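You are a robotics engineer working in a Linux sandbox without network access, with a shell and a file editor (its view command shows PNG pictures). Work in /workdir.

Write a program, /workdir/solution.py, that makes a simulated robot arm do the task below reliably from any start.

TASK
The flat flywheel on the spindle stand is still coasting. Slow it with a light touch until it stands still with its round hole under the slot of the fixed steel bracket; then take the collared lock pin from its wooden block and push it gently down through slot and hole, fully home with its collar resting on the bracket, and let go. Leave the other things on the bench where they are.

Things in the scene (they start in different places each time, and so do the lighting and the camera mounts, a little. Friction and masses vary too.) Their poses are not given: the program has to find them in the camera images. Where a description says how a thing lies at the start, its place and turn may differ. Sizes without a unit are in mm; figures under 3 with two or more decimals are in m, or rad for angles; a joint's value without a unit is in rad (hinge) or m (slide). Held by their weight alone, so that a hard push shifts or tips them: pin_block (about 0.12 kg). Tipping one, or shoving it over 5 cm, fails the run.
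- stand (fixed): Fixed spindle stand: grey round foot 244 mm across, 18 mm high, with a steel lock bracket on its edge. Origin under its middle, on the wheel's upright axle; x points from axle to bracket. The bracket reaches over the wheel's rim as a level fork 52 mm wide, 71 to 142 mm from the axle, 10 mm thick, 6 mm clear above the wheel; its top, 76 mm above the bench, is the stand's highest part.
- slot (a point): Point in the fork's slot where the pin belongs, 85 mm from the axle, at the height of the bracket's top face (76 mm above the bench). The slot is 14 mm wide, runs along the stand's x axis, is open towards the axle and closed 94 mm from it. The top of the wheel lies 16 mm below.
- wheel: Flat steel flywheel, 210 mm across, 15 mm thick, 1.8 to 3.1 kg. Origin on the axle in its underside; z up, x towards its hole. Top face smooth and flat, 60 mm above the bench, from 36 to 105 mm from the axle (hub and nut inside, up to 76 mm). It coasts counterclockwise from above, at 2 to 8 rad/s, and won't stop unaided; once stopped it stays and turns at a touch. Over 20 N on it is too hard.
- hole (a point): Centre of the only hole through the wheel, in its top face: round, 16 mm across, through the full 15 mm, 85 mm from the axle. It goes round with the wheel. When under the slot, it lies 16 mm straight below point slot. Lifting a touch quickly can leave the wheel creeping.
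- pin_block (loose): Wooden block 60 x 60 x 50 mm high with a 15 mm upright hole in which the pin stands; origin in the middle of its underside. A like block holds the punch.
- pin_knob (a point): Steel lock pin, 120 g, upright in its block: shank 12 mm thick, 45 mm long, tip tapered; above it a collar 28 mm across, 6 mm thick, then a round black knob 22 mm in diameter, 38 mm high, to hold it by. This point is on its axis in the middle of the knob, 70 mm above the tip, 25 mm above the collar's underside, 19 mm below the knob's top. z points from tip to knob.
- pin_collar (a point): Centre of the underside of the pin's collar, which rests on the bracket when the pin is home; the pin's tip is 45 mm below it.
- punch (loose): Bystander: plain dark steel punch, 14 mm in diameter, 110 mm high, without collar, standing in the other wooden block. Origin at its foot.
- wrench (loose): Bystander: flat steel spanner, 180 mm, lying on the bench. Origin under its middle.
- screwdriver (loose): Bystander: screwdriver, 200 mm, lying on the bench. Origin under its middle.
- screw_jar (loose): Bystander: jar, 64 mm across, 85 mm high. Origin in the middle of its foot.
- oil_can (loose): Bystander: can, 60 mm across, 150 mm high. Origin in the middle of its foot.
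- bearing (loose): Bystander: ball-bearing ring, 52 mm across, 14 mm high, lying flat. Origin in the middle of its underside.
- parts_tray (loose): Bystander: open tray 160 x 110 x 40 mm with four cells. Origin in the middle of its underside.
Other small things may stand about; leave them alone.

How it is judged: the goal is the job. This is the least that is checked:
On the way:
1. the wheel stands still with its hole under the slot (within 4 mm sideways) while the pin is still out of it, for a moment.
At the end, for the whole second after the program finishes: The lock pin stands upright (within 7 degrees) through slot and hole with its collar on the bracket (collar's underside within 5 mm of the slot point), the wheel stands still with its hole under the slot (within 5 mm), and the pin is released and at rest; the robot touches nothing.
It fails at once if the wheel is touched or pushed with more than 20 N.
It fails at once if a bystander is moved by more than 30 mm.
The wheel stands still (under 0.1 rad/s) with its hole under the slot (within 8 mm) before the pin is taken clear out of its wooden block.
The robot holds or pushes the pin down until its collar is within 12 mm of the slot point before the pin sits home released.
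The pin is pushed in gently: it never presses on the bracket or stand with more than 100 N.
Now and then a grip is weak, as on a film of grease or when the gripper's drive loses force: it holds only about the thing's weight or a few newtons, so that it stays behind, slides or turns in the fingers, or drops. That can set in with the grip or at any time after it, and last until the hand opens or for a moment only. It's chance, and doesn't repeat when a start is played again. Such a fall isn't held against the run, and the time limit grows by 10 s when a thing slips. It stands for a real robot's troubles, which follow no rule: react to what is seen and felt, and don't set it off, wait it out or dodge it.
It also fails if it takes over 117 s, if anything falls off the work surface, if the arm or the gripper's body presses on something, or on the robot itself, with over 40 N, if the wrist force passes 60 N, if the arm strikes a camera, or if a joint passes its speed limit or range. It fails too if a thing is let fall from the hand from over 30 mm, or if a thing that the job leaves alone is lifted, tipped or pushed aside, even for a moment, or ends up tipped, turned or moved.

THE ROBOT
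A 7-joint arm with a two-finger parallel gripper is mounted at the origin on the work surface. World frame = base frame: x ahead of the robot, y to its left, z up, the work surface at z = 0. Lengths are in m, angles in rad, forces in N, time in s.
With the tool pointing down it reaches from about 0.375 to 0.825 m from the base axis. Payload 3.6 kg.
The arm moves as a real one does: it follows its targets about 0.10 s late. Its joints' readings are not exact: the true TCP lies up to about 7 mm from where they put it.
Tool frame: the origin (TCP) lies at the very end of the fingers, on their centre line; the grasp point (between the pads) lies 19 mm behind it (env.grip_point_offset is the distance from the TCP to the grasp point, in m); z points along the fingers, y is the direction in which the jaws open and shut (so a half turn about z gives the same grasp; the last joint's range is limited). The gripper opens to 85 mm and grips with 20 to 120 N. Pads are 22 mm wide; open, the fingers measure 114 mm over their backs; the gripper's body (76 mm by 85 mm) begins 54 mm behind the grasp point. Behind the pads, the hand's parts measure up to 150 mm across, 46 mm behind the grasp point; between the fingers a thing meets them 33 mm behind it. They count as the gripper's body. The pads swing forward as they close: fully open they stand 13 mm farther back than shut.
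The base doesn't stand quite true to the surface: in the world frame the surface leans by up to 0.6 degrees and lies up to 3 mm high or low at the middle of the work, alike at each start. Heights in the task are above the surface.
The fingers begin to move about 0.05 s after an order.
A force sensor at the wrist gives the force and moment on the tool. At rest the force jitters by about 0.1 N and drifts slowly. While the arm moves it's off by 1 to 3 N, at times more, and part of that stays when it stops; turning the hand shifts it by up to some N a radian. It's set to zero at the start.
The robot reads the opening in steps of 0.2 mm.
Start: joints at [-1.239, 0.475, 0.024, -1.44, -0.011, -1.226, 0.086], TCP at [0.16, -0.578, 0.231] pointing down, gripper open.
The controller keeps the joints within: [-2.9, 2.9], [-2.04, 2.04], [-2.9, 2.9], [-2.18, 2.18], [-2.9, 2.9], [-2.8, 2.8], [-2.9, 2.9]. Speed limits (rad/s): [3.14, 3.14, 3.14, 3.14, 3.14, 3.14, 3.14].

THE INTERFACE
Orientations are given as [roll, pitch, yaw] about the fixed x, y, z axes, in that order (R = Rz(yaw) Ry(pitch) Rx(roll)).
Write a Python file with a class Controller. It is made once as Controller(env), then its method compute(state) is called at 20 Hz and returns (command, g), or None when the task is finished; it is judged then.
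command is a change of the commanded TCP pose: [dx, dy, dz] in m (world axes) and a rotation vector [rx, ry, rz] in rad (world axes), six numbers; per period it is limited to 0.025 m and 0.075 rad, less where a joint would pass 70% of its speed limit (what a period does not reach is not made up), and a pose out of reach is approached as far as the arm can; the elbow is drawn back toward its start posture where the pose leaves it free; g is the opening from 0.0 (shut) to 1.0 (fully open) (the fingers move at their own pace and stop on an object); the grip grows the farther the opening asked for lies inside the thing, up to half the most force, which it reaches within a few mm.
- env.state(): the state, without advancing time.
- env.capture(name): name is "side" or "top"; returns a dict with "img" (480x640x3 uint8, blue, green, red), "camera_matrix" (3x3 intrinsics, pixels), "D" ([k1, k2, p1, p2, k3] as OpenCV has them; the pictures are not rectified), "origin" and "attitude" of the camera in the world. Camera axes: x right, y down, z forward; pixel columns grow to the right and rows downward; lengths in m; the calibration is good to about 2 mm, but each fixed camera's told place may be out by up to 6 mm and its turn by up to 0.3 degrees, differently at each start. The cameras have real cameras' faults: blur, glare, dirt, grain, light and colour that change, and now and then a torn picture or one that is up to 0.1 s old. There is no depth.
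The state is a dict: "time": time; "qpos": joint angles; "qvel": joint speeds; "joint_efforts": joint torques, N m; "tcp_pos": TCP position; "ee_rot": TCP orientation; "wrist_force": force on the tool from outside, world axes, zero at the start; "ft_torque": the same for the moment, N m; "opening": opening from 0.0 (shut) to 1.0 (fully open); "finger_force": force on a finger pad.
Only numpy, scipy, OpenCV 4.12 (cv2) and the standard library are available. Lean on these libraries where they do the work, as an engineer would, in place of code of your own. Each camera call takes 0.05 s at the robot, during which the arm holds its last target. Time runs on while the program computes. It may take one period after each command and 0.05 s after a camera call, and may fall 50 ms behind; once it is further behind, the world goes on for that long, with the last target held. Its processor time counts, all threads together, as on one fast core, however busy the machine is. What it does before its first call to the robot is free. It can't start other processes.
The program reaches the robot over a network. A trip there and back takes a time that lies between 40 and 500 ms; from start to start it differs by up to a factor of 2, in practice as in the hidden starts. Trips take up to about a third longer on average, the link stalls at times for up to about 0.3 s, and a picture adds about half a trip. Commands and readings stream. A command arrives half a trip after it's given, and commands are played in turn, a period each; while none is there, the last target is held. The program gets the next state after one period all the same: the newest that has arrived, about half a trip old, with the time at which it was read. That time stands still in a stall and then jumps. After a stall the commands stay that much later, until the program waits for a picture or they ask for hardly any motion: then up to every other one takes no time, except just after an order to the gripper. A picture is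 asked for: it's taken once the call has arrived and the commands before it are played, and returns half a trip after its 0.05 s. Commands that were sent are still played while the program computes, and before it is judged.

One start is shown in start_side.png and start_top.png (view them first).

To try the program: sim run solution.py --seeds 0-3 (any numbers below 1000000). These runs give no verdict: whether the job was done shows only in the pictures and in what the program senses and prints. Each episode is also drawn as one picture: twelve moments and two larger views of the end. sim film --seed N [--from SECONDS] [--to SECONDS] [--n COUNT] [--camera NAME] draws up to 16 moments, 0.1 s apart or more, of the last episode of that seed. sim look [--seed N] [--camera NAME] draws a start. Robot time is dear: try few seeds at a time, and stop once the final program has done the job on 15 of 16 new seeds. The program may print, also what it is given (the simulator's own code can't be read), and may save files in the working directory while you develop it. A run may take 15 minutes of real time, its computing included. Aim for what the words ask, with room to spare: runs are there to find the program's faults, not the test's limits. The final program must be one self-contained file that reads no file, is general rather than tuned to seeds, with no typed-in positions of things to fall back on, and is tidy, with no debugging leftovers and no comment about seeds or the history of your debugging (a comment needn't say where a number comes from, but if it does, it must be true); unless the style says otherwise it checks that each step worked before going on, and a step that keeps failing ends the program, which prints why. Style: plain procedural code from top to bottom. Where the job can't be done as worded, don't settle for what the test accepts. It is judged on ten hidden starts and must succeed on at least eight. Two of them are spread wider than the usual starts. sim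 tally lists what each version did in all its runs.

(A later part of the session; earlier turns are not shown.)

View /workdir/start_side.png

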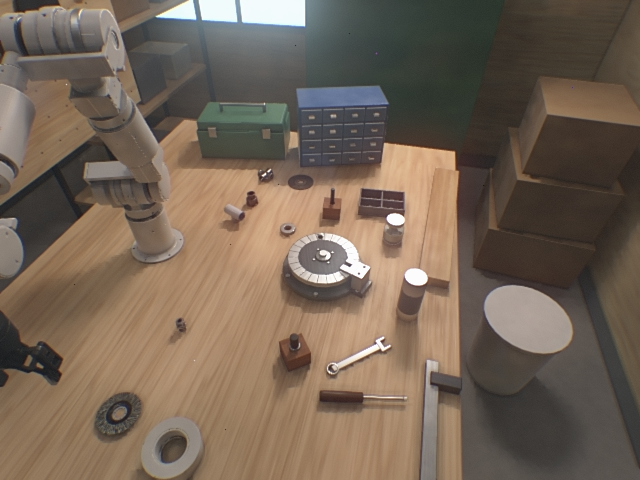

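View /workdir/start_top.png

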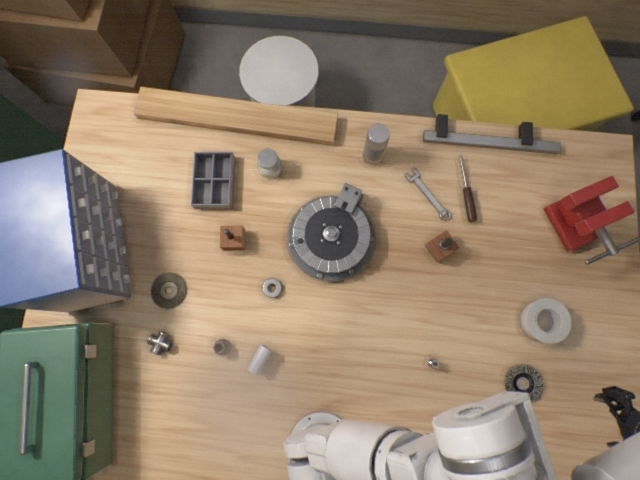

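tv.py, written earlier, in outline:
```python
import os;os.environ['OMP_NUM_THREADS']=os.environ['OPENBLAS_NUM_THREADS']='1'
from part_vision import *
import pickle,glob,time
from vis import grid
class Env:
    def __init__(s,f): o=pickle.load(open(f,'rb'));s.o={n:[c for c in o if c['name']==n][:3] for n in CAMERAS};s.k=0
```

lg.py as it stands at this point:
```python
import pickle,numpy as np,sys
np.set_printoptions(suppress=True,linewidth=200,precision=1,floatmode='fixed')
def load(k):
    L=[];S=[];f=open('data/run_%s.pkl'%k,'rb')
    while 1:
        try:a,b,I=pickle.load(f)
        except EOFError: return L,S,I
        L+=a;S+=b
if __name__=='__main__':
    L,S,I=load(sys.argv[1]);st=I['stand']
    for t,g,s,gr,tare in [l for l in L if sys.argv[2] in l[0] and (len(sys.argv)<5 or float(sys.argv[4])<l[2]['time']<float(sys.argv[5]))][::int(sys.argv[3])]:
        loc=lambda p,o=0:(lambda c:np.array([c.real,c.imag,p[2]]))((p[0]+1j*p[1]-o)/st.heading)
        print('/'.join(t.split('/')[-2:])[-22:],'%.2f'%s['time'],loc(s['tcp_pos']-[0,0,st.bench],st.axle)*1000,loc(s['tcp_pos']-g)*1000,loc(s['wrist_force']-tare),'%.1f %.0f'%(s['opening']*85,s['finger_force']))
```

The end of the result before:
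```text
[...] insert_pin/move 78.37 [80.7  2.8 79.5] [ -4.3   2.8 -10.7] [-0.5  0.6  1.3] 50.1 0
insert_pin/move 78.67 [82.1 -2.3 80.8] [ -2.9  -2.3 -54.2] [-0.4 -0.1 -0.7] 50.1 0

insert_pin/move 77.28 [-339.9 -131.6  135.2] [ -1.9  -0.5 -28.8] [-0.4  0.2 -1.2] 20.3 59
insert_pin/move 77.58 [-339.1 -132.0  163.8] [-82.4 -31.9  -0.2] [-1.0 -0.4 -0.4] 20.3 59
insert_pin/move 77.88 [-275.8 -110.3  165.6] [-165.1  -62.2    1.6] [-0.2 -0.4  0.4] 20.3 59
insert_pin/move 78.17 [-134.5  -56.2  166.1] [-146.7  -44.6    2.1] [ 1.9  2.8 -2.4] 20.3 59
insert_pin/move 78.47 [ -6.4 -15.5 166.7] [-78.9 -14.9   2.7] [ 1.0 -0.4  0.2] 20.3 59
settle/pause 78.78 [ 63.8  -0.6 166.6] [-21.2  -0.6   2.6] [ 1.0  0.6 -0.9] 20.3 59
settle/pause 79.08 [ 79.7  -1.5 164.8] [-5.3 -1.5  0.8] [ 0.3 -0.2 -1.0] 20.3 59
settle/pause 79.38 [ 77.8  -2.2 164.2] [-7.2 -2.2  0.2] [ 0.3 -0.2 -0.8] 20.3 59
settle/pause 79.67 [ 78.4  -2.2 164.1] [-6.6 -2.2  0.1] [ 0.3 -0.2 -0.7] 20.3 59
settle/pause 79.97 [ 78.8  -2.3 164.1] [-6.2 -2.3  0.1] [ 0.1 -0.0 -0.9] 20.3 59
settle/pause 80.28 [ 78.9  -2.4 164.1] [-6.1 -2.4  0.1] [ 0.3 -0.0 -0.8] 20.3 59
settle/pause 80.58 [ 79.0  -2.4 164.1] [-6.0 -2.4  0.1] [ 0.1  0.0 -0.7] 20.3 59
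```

```bash
cd /workdir; cat > t2.py <<'E'
from tv import *
class One:
    def __init__(s,c): s.c=c
    def capture(s,n): return s.c
if __name__=='__main__':
  for k in ('0.27494','0.27712','0.27783','0.30448'):
    f='data/p0_%s.pkl'%k;e=Env(f);s=find_stand([take_view(e,n,3) for n in CAMERAS])
    o=pickle.load(open(f,'rb'));R=[(c['t1'],find_hole([take_view(One(c),c['name'])],s)) for c in o]
    print(sum(r[1] is None for r in R),np.array([((b[1]-a[1])%(2*np.pi))/(b[0]-a[0]) for a,b in zip(R,R[1:]) if None not in a+b]).round(2))
E
python3 t2.py; python3 lg.py 0.27494 turn_wheel 3 30 66 | grep -v -e touch_wheel/move -e settle -e feel; python3 lg.py 0.27712 turn_wheel 1 53.4 54.3; python3 - <<'E'
from lg import *
for k in('0.27783','0.27494','0.27712'):
    L,S,I=load(k);v=np.array([l[2]['qvel'] for l in L]);i=abs(v).max(1).argmax();print(L[i][0],L[i][2]['time'],v[i],np.array(I['fork'])*1000)
    q=np.array([l[2]['qpos'] for l in L]);print(q.min(0).round(2).tolist(),q.max(0).round(2).tolist(),min(np.hypot(*l[1][:2]) for l in L))
E
```

```bash
cd /workdir; sim film --seed 1 --from 49.5 --to 56 --n 12 --camera side; python3 - <<'E'
from lg import *
from t2 import *
T=[]
for k in('0.27783','0.27494'):
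    L,S,I=load(k);st=I['stand']
    for c in S[-6:-2]:
        v=take_view(One(c),c['name']);o=project(v,st.axle+.085*st.heading,.11)
        T.append(cv2.resize(np.clip(np.exp(cv2.getRectSubPix(v.colour,(200,200),tuple(o)))-15,0,255).astype(np.uint8),None,fx=2,fy=2))
cv2.imwrite('a.png',grid(T,4))
E
```

View /workdir/a.png

```text
0 [2.41 2.98 2.84 3.39 2.78 2.9  2.82 2.85 2.66 2.74 2.79 2.7  2.75 2.17 3.09 2.61 2.63 2.55 2.35 2.71 2.59 2.49 2.5  1.99 2.85 2.45 2.49 2.36 1.92 2.75 2.39 2.24 2.25 2.31 2.25 2.22 2.17 2.17 2.3 ]
0 [3.64 3.33 4.04 3.65 3.73 3.53 3.68 3.5  3.61 3.45 3.5  2.81 4.11 3.52 3.34 3.31 3.15 3.73 3.28 3.29 3.05 3.45 3.29 3.22 3.2  3.15 3.19 3.14 2.52 3.77 3.02 3.1  2.94 3.07 2.98 3.04 2.87 2.93 2.86]
0 [2.53 2.52 1.98 3.02 2.47 2.47 2.43 2.43 1.84 2.98 2.37 2.37 2.36 2.33 2.33 2.32 2.26 2.32 2.21 2.28 1.92 2.51 2.16 1.99 2.34 2.19 1.88 2.37 2.06 2.13 2.03 2.   2.13 2.03 1.99 2.01 1.97 1.96 1.99]
0 [4.   3.83 3.56 4.25 3.81 3.75 3.78 3.84 3.65 3.71 3.71 2.99 3.73 4.21 3.01 4.23 3.56 3.52 3.53 3.39 3.49 3.42 3.43 3.39 3.4  3.36 3.39 3.3  3.3  3.17 3.25 3.21 3.19 3.18 3.14 3.19 3.06 3.08 3.06]
touch_wheel/pause 37.22 [ 32.0 -50.9  60.1] [0.4 0.2 1.2] [0.1 0.1 2.1] -0.0 1
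touch_wheel/pause 37.37 [ 32.1 -50.9  59.8] [0.5 0.2 0.9] [-0.0 -0.2  4.3] -0.0 2
touch_wheel/pause 37.52 [ 32.2 -50.9  59.5] [0.6 0.1 0.6] [-0.0 -0.3  6.0] -0.0 3
turn_wheel/press 37.67 [ 32.3 -50.9  59.5] [1.5 0.6 0.6] [-0.1 -0.4  6.2] -0.0 3
turn_wheel/press 37.82 [ 32.3 -50.8  59.6] [4.0 2.1 0.5] [-0.1 -0.4  6.1] -0.0 3
turn_wheel/press 37.97 [ 32.1 -51.0  59.6] [8.0 4.0 0.5] [ 0.1 -0.1  6.0] -0.0 3
turn_wheel/press 38.12 [ 31.8 -51.2  59.9] [13.4  5.9  0.8] [ 0.7 -0.7  3.3] -0.0 2
turn_wheel/press 38.27 [ 30.4 -52.3  59.3] [19.3  6.6  0.2] [ 1.5 -1.5  7.9] -0.0 4
turn_wheel/press 38.41 [ 25.9 -55.0  58.7] [23.2  5.0 -0.8] [ 0.8 -0.9 12.6] -0.0 6
turn_wheel/press 38.56 [ 19.4 -57.7  58.8] [25.6  2.0 -1.0] [ 0.8 -0.7 12.8] -0.0 6
turn_wheel/press 38.72 [ 11.2 -60.0  58.9] [26.5 -1.9 -1.3] [ 0.4 -2.7 12.6] -0.0 6
turn_wheel/press 38.87 [  2.4 -61.0  59.1] [26.2 -5.9 -1.4] [ 0.8 -3.7 12.2] -0.0 6
turn_wheel/press 39.02 [ -7.0 -60.8  59.3] [24.3 -9.6 -1.6] [ 0.3 -4.6 12.7] -0.0 6
turn_wheel/press 39.17 [-16.4 -59.0  59.6] [ 21.0 -12.0  -1.6] [-0.8 -5.4 10.9] -0.0 6
turn_wheel/press 39.32 [-25.1 -55.6  60.4] [ 16.9 -12.7  -1.0] [-1.2 -5.5  6.9] -0.0 3
turn_wheel/press 39.46 [-32.4 -48.2  61.4] [12.8 -8.7  0.1] [ 1.5  0.3 -0.0] 0.0 0
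turn_wheel/press 39.62 [-39.4 -40.9  62.0] [ 7.7 -3.6  0.9] [ 1.1 -0.3  0.2] 0.0 0
turn_wheel/press 39.77 [-44.3 -35.9  61.9] [3.3 0.6 1.0] [ 1.0  0.0 -0.2] 0.0 0
turn_wheel/press 39.92 [-47.0 -33.2  61.7] [0.6 3.3 1.0] [ 0.8 -0.3 -0.1] 0.0 0
turn_wheel/press 40.06 [-47.8 -32.6  61.6] [-0.2  3.9  1.0] [ 0.9 -0.4  0.3] 0.0 0
turn_wheel/press 40.22 [-49.1 -32.6  59.9] [-1.5  4.0 -0.6] [-0.6  2.7  9.0] 0.0 5
turn_wheel/press 40.37 [-47.1 -35.4  59.8] [ 0.5  1.2 -0.9] [0.8 0.2 9.7] -0.0 5
turn_wheel/press 40.51 [-46.3 -36.4  59.7] [ 1.2  0.2 -1.2] [ 0.6 -0.1 10.5] -0.0 5
turn_wheel/leave_wheel 40.66 [-46.6 -36.1  59.8] [ 1.0  0.6 -1.5] [0.6 0.3 9.7] -0.0 5
turn_wheel/leave_wheel 40.81 [-46.8 -35.7  59.9] [ 0.7  1.0 -1.8] [0.7 0.1 9.0] -0.0 5
turn_wheel/leave_wheel 40.96 [-46.8 -35.7  60.1] [ 0.7  0.9 -2.0] [ 1.0 -0.0  7.8] -0.0 4
turn_wheel/leave_wheel 41.11 [-46.8 -35.6  60.2] [ 0.7  1.0 -2.2] [1.0 0.0 6.5] -0.0 3
turn_wheel/leave_wheel 41.26 [-46.7 -35.6  60.4] [ 0.8  1.1 -2.4] [1.2 0.0 5.2] -0.0 3
turn_wheel/leave_wheel 41.42 [-46.7 -35.5  60.8] [ 0.8  1.2 -2.4] [2.5 0.9 1.8] -0.0 1
leave_wheel/move 41.56 [-47.3 -36.0  61.4] [ 0.2  0.7 -6.3] [ 1.3 -0.2 -0.1] -0.0 0
leave_wheel/move 41.71 [-47.4 -36.4  62.5] [  0.1   0.3 -21.6] [0.9 0.0 0.0] 0.0 0
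leave_wheel/move 41.87 [-47.4 -36.6  63.8] [  0.1   0.1 -29.5] [ 0.9 -0.2 -0.8] 0.0 0
touch_wheel/pause 49.29 [-58.2 -14.1  60.5] [0.1 0.2 1.0] [-0.9 -0.3  2.7] -0.0 1
touch_wheel/pause 49.44 [-58.4 -13.8  60.2] [-0.1  0.5  0.7] [-1.1 -0.6  4.7] 0.0 2
turn_wheel/press 49.60 [-58.6 -13.2  60.0] [-0.3  1.1  0.5] [-0.7 -0.5  5.8] -0.0 3
turn_wheel/press 49.74 [-58.6 -13.2  60.0] [-0.6  2.3  0.4] [-1.0 -0.5  6.0] -0.0 3
turn_wheel/press 49.89 [-58.6 -13.2  60.0] [-1.3  4.7  0.4] [-0.2 -0.2  5.6] -0.0 3
turn_wheel/press 50.04 [-58.6 -13.3  59.9] [-2.4  7.8  0.2] [-0.2 -0.5  6.2] -0.0 3
turn_wheel/press 50.20 [-58.7 -14.2  59.1] [-4.1 10.7 -0.9] [-0.1 -0.6 13.0] -0.0 6
turn_wheel/press 50.34 [-58.2 -16.4  58.7] [-5.5 12.3 -1.7] [-0.6 -0.9 16.3] -0.0 8
turn_wheel/press 50.50 [-57.0 -20.2  58.7] [-6.3 11.9 -2.2] [-1.5 -1.0 15.4] -0.0 8
turn_wheel/press 50.65 [-55.4 -24.2  58.9] [-6.5 10.5 -2.5] [-0.9 -1.5 14.7] -0.0 7
turn_wheel/press 50.79 [-53.5 -28.0  59.1] [-5.8  8.4 -2.7] [-1.4 -0.8 13.0] -0.0 7
turn_wheel/press 50.95 [-51.2 -31.9  59.3] [-3.9  5.0 -2.8] [-1.4 -0.8 11.2] -0.0 6
turn_wheel/press 51.09 [-49.4 -34.5  59.6] [-2.1  2.4 -2.8] [-1.3 -0.1  9.1] -0.0 5
turn_wheel/press 51.24 [-48.2 -36.1  59.7] [-0.9  0.9 -2.8] [-1.4 -0.5  7.9] -0.0 4
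turn_wheel/press 51.39 [-48.0 -36.3  59.8] [-0.7  0.7 -3.0] [-0.8  0.3  7.5] -0.0 4
turn_wheel/press 51.55 [-48.1 -36.1  59.9] [-0.8  0.8 -3.0] [-0.2  0.2  6.6] -0.0 3
turn_wheel/press 51.70 [-48.1 -36.2  60.0] [-0.8  0.8 -3.0] [-0.1  0.3  6.0] 0.0 3
turn_wheel/leave_wheel 51.85 [-48.1 -36.1  60.1] [-0.8  0.8 -3.2] [1.0 1.2 3.9] 0.0 2
turn_wheel/leave_wheel 51.99 [-48.4 -36.5  60.7] [-1.1  0.5 -3.0] [0.8 1.2 1.4] 0.0 1
leave_wheel/move 52.14 [-48.5 -37.3  61.1] [-1.3 -0.4 -7.1] [0.0 0.4 0.0] 0.0 0
leave_wheel/move 52.30 [-47.9 -37.3  62.3] [ -0.6  -0.4 -22.3] [-0.3  0.1 -0.2] 0.0 0
leave_wheel/move 52.44 [-47.6 -37.2  63.7] [ -0.3  -0.3 -30.1] [-0.3  0.1 -0.8] 0.0 0
touch_wheel/pause 59.88 [-46.0 -38.4  60.6] [0.2 0.0 1.1] [-0.8 -0.6  2.6] 0.0 1
touch_wheel/pause 60.04 [-46.0 -38.4  60.3] [ 0.1 -0.1  0.8] [-1.8 -1.3  5.2] 0.0 3
touch_wheel/pause 60.19 [-46.0 -38.5  60.0] [ 0.1 -0.1  0.5] [-2.4 -1.9  7.2] 0.0 4
turn_wheel/press 60.33 [-46.0 -38.5  60.0] [ 0.2 -0.3  0.4] [-2.7 -2.0  7.5] 0.0 4
turn_wheel/press 60.48 [-46.0 -38.5  60.0] [ 0.6 -0.7  0.2] [-2.7 -1.9  8.0] 0.0 4
turn_wheel/press 60.63 [-46.1 -38.5  59.9] [ 0.9 -1.2 -0.0] [-2.6 -1.9  8.1] 0.0 4
turn_wheel/press 60.78 [-46.1 -38.4  59.9] [ 1.1 -1.4 -0.2] [-2.5 -2.0  7.7] 0.0 4
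turn_wheel/press 60.94 [-46.5 -37.9  60.0] [ 0.8 -1.0 -0.3] [-2.7 -1.9  7.8] 0.0 4
turn_wheel/press 61.08 [-46.9 -37.5  60.1] [ 0.4 -0.5 -0.3] [-1.2 -0.9  6.3] 0.0 3
turn_wheel/press 61.23 [-47.1 -37.3  60.1] [ 0.2 -0.3 -0.3] [-0.6 -0.3  6.0] 0.0 3
turn_wheel/press 61.39 [-47.1 -37.2  60.1] [ 0.2 -0.3 -0.4] [-0.6 -0.2  5.9] 0.0 3
turn_wheel/press 61.54 [-47.1 -37.2  60.1] [ 0.2 -0.3 -0.5] [-0.4 -0.5  6.0] 0.0 3
turn_wheel/leave_wheel 61.69 [-47.1 -37.2  60.1] [ 0.2 -0.3 -0.6] [-0.4 -0.4  5.9] 0.0 3
turn_wheel/leave_wheel 61.84 [-47.1 -37.2  60.1] [ 0.2 -0.3 -1.0] [-0.6 -0.4  5.9] 0.0 3
turn_wheel/leave_wheel 61.98 [-47.1 -37.2  60.1] [ 0.2 -0.3 -1.4] [-0.5 -0.3  6.0] 0.0 3
turn_wheel/leave_wheel 62.14 [-47.3 -37.0  60.1] [ 0.1 -0.1 -1.8] [-0.8 -0.7  6.4] 0.0 3
turn_wheel/leave_wheel 62.29 [-47.3 -37.0  60.1] [ 0.0 -0.1 -2.2] [-0.5 -0.6  6.2] 0.0 3
turn_wheel/leave_wheel 62.44 [-47.4 -36.9  60.1] [-0.1  0.0 -2.5] [ 0.3 -0.2  6.1] 0.0 3
turn_wheel/leave_wheel 62.59 [-47.4 -36.9  60.1] [-0.1  0.0 -2.9] [ 0.4 -0.0  6.2] 0.0 3
turn_wheel/leave_wheel 62.73 [-47.4 -36.9  60.0] [-0.1 -0.0 -3.3] [0.4 0.1 6.3] 0.0 3
turn_wheel/leave_wheel 62.88 [-47.4 -36.9  60.0] [-0.1 -0.0 -3.7] [ 0.1 -0.0  6.3] 0.0 3
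turn_wheel/leave_wheel 63.04 [-47.4 -36.9  60.0] [-0.1 -0.0 -4.1] [0.2 0.1 6.5] 0.0 3
turn_wheel/leave_wheel 63.18 [-47.3 -36.9  60.2] [-0.0 -0.0 -4.3] [ 0.3 -0.0  5.2] 0.0 3
turn_wheel/leave_wheel 63.34 [-47.4 -36.8  60.7] [-0.1  0.1 -4.2] [1.4 1.1 1.5] 0.0 1
leave_wheel/move 63.48 [-48.5 -37.6  61.9] [ -1.2  -0.8 -12.2] [ 0.1 -0.0  0.2] 0.0 0
leave_wheel/move 63.63 [-48.4 -37.8  63.4] [ -1.1  -0.9 -27.0] [ 0.1  0.0 -0.1] 0.0 0
turn_wheel/leave_wheel 53.44 [-47.3  38.3  59.8] [-3.0 -2.2 -2.9] [-1.3 -1.2  7.7] 0.0 4
turn_wheel/leave_wheel 53.49 [-47.2  38.4  59.9] [-2.9 -2.1 -3.0] [-1.3 -1.2  7.4] 0.0 4
turn_wheel/leave_wheel 53.54 [-47.1  38.5  59.9] [-2.7 -2.0 -3.0] [-1.0 -1.1  6.8] 0.0 3
turn_wheel/leave_wheel 53.59 [-47.0  38.6  60.0] [-2.7 -1.9 -3.1] [-1.0 -1.0  6.3] 0.0 3
turn_wheel/leave_wheel 53.64 [-46.9  38.6  60.0] [-2.6 -1.9 -3.2] [-1.2 -1.1  6.0] 0.0 3
turn_wheel/leave_wheel 53.69 [-46.9  38.6  60.1] [-2.6 -1.8 -3.3] [-1.1 -1.1  5.6] 0.0 3
turn_wheel/leave_wheel 53.74 [-46.8  38.6  60.1] [-2.5 -1.8 -3.3] [-1.1 -1.0  5.1] 0.0 3
turn_wheel/leave_wheel 53.79 [-46.8  38.7  60.2] [-2.5 -1.8 -3.4] [-1.0 -1.1  4.4] 0.0 2
turn_wheel/leave_wheel 53.84 [-46.7  38.7  60.4] [-2.4 -1.8 -3.3] [-1.3 -1.6  3.0] -0.0 2
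turn_wheel/leave_wheel 53.89 [-46.5  38.9  60.7] [-2.2 -1.6 -3.1] [-0.9 -1.3  1.4] -0.0 1
leave_wheel/move 53.94 [-46.2  39.1  61.0] [-1.9 -1.3 -3.9] [-0.7 -1.2 -0.2] 0.0 0
leave_wheel/move 53.99 [-46.1  39.4  61.5] [-1.8 -1.1 -6.8] [-0.4 -1.0 -0.1] 0.0 0
leave_wheel/move 54.04 [-46.0  39.5  61.9] [ -1.7  -1.0 -11.2] [-0.7 -1.0 -0.1] 0.0 0
leave_wheel/move 54.09 [-45.9  39.6  62.3] [ -1.6  -0.9 -16.5] [-0.9 -1.3 -0.3] 0.0 0
leave_wheel/move 54.14 [-45.8  39.6  62.7] [ -1.5  -0.8 -21.9] [-0.8 -1.1 -0.2] 0.0 0
leave_wheel/move 54.19 [-45.6  39.8  63.0] [ -1.3  -0.7 -26.4] [-0.5 -1.2 -0.5] 0.0 0
leave_wheel/move 54.24 [-45.7  40.1  63.6] [ -1.4  -0.3 -29.0] [-0.5 -0.8 -0.5] 0.0 0
leave_wheel/move 54.29 [-45.9  41.1  65.1] [ -1.6   0.6 -28.7] [-0.9 -1.2 -0.7] 0.0 0
align_wheel/turn_wheel/touch_wheel/move 32.5917 [-0.8  0.2  0.0  0.1  0.0  0.1 -2.2] [85.2+13.7j 85.1-19.8j 60.1+17.3j]
[-1.24, 0.09, -0.27, -2.04, -0.13, -1.23, -0.44] [0.95, 0.74, 0.32, -1.44, 0.23, -0.67, 1.76] 0.3977593169736202
align_wheel/turn_wheel/touch_wheel/move 33.3583 [-1.0  0.3  0.0  0.3  0.0  0.0 -2.1] [85.3 +7.7j 84.8-25.7j 57.9+17.3j]
[-1.24, 0.21, -0.3, -1.94, -0.12, -1.23, -1.32] [0.64, 0.76, 0.24, -1.37, 0.26, -0.73, 1.42] 0.43670885288820616
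align_wheel/turn_wheel/press 38.3917 [-0.3 -0.0  0.2 -0.1 -0.1  0.0 -1.4] [84.3+13.6j 85.3-19.8j 55.7+16.7j]
[-1.24, -0.01, -0.51, -2.15, -0.19, -1.23, -1.4] [1.13, 0.63, 0.44, -1.44, 0.27, -0.62, 1.46] 0.3510669620601522
```

```text
picture: /workdir/pics/part_0_1.png
```

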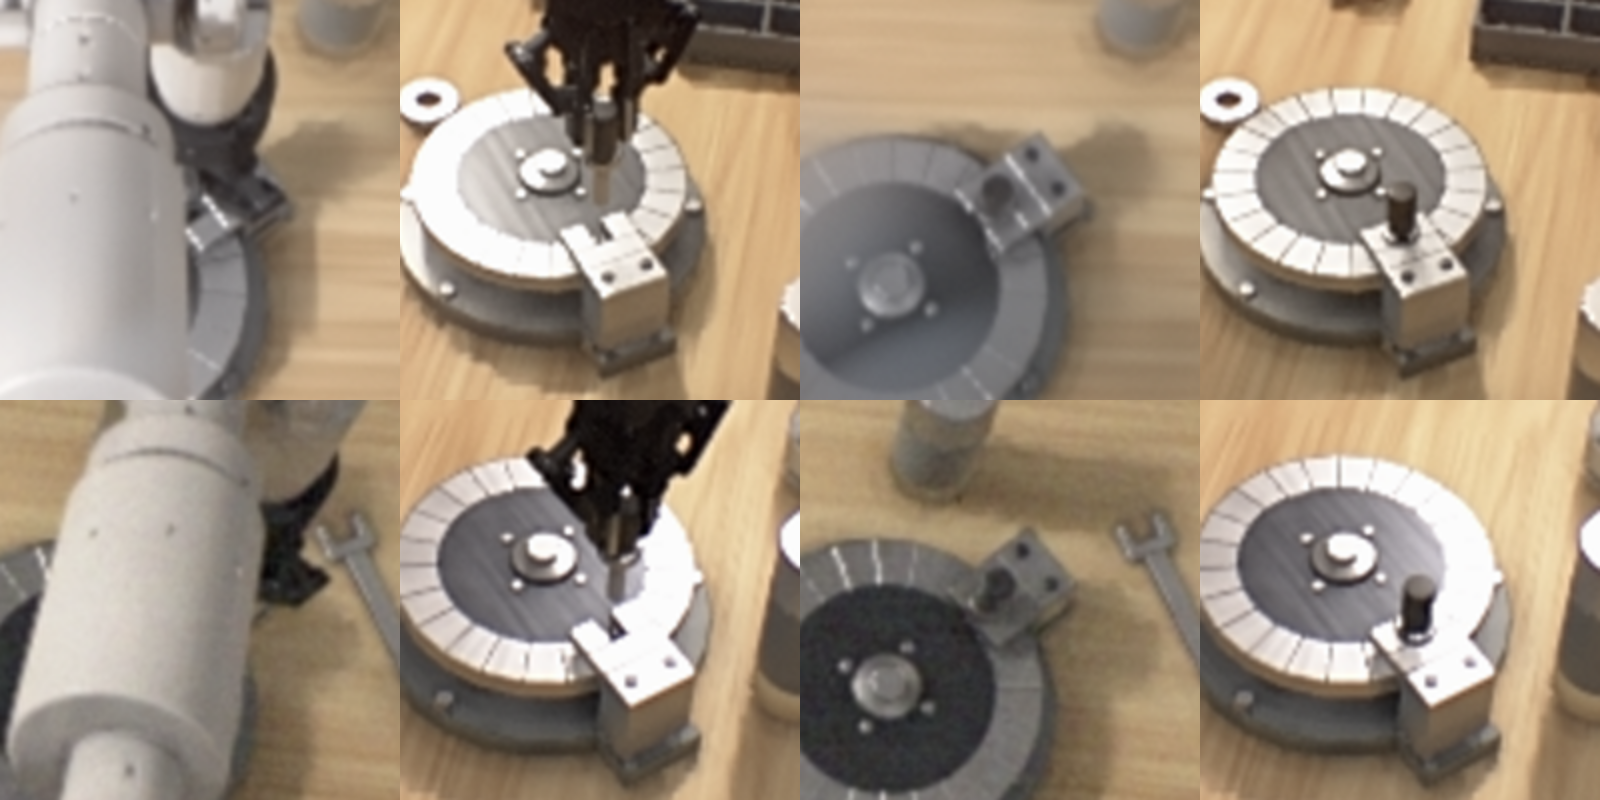

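```bash
cd /workdir; cat > pl.py <<'E'
from lg import *
import cv2
def plot(rows,t,name='a.png',W=1700,H=150):
    im=np.full((H*len(rows),W,3),255,np.uint8);X=(t-t[0])/(t[-1]-t[0])*(W-1)
    for s in range(int(t[0])+1,int(t[-1])+1):
        x=int((s-t[0])/(t[-1]-t[0])*(W-1));im[:,x]=225;cv2.putText(im,str(s),(x,len(im)-3),0,.4,(0,0,0))
    for i,(n,ys) in enumerate(rows):
        ys=np.atleast_2d(ys);lo,hi=ys.min(),ys.max();Y=lambda y:H*i+H-5-(y-lo)/(hi-lo+1e-9)*(H-10)
        if lo<0<hi: im[int(Y(0))]=190
        im[H*i]=0
        for y,c in zip(ys,[(0,0,220),(0,150,0),(220,0,0),(0,0,0)]): cv2.polylines(im,[np.int32(np.c_[X,Y(y)])],0,c,1,cv2.LINE_AA)
        cv2.putText(im,'%s [%.2f %.2f]'%(n,lo,hi),(3,H*i+14),0,.5,(0,0,0))
    cv2.imwrite(name,im)
if __name__=='__main__':
    L,S,I=load(sys.argv[1]);L=[l for l in L if float(sys.argv[2])<l[2]['time']<float(sys.argv[3])];st=I['stand']
    g=lambda k:np.array([l[2][k] for l in L]);t=g('time');T=np.array([l[1] for l in L]);v=np.clip(g('qvel'),-.05,.05);e=g('joint_efforts')
    plot([('z,target',np.clip((np.array([g('tcp_pos')[:,2],T[:,2]])-st.bench)*1000,55,66)),('fz',g('wrist_force')[:,2]),('q3',g('qpos')[:,2]),('v1 v3 v5',v[:,[0,2,4]].T),('v2 v4 v6',v[:,[1,3,5]].T),('e1 e3',e[:,[0,2]].T),('e2',e[:,1]),('e4',e[:,3]),('e5 e6',e[:,4:6].T)],t)
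E
python3 pl.py 0.27494 34 64
```

View /workdir/a.png

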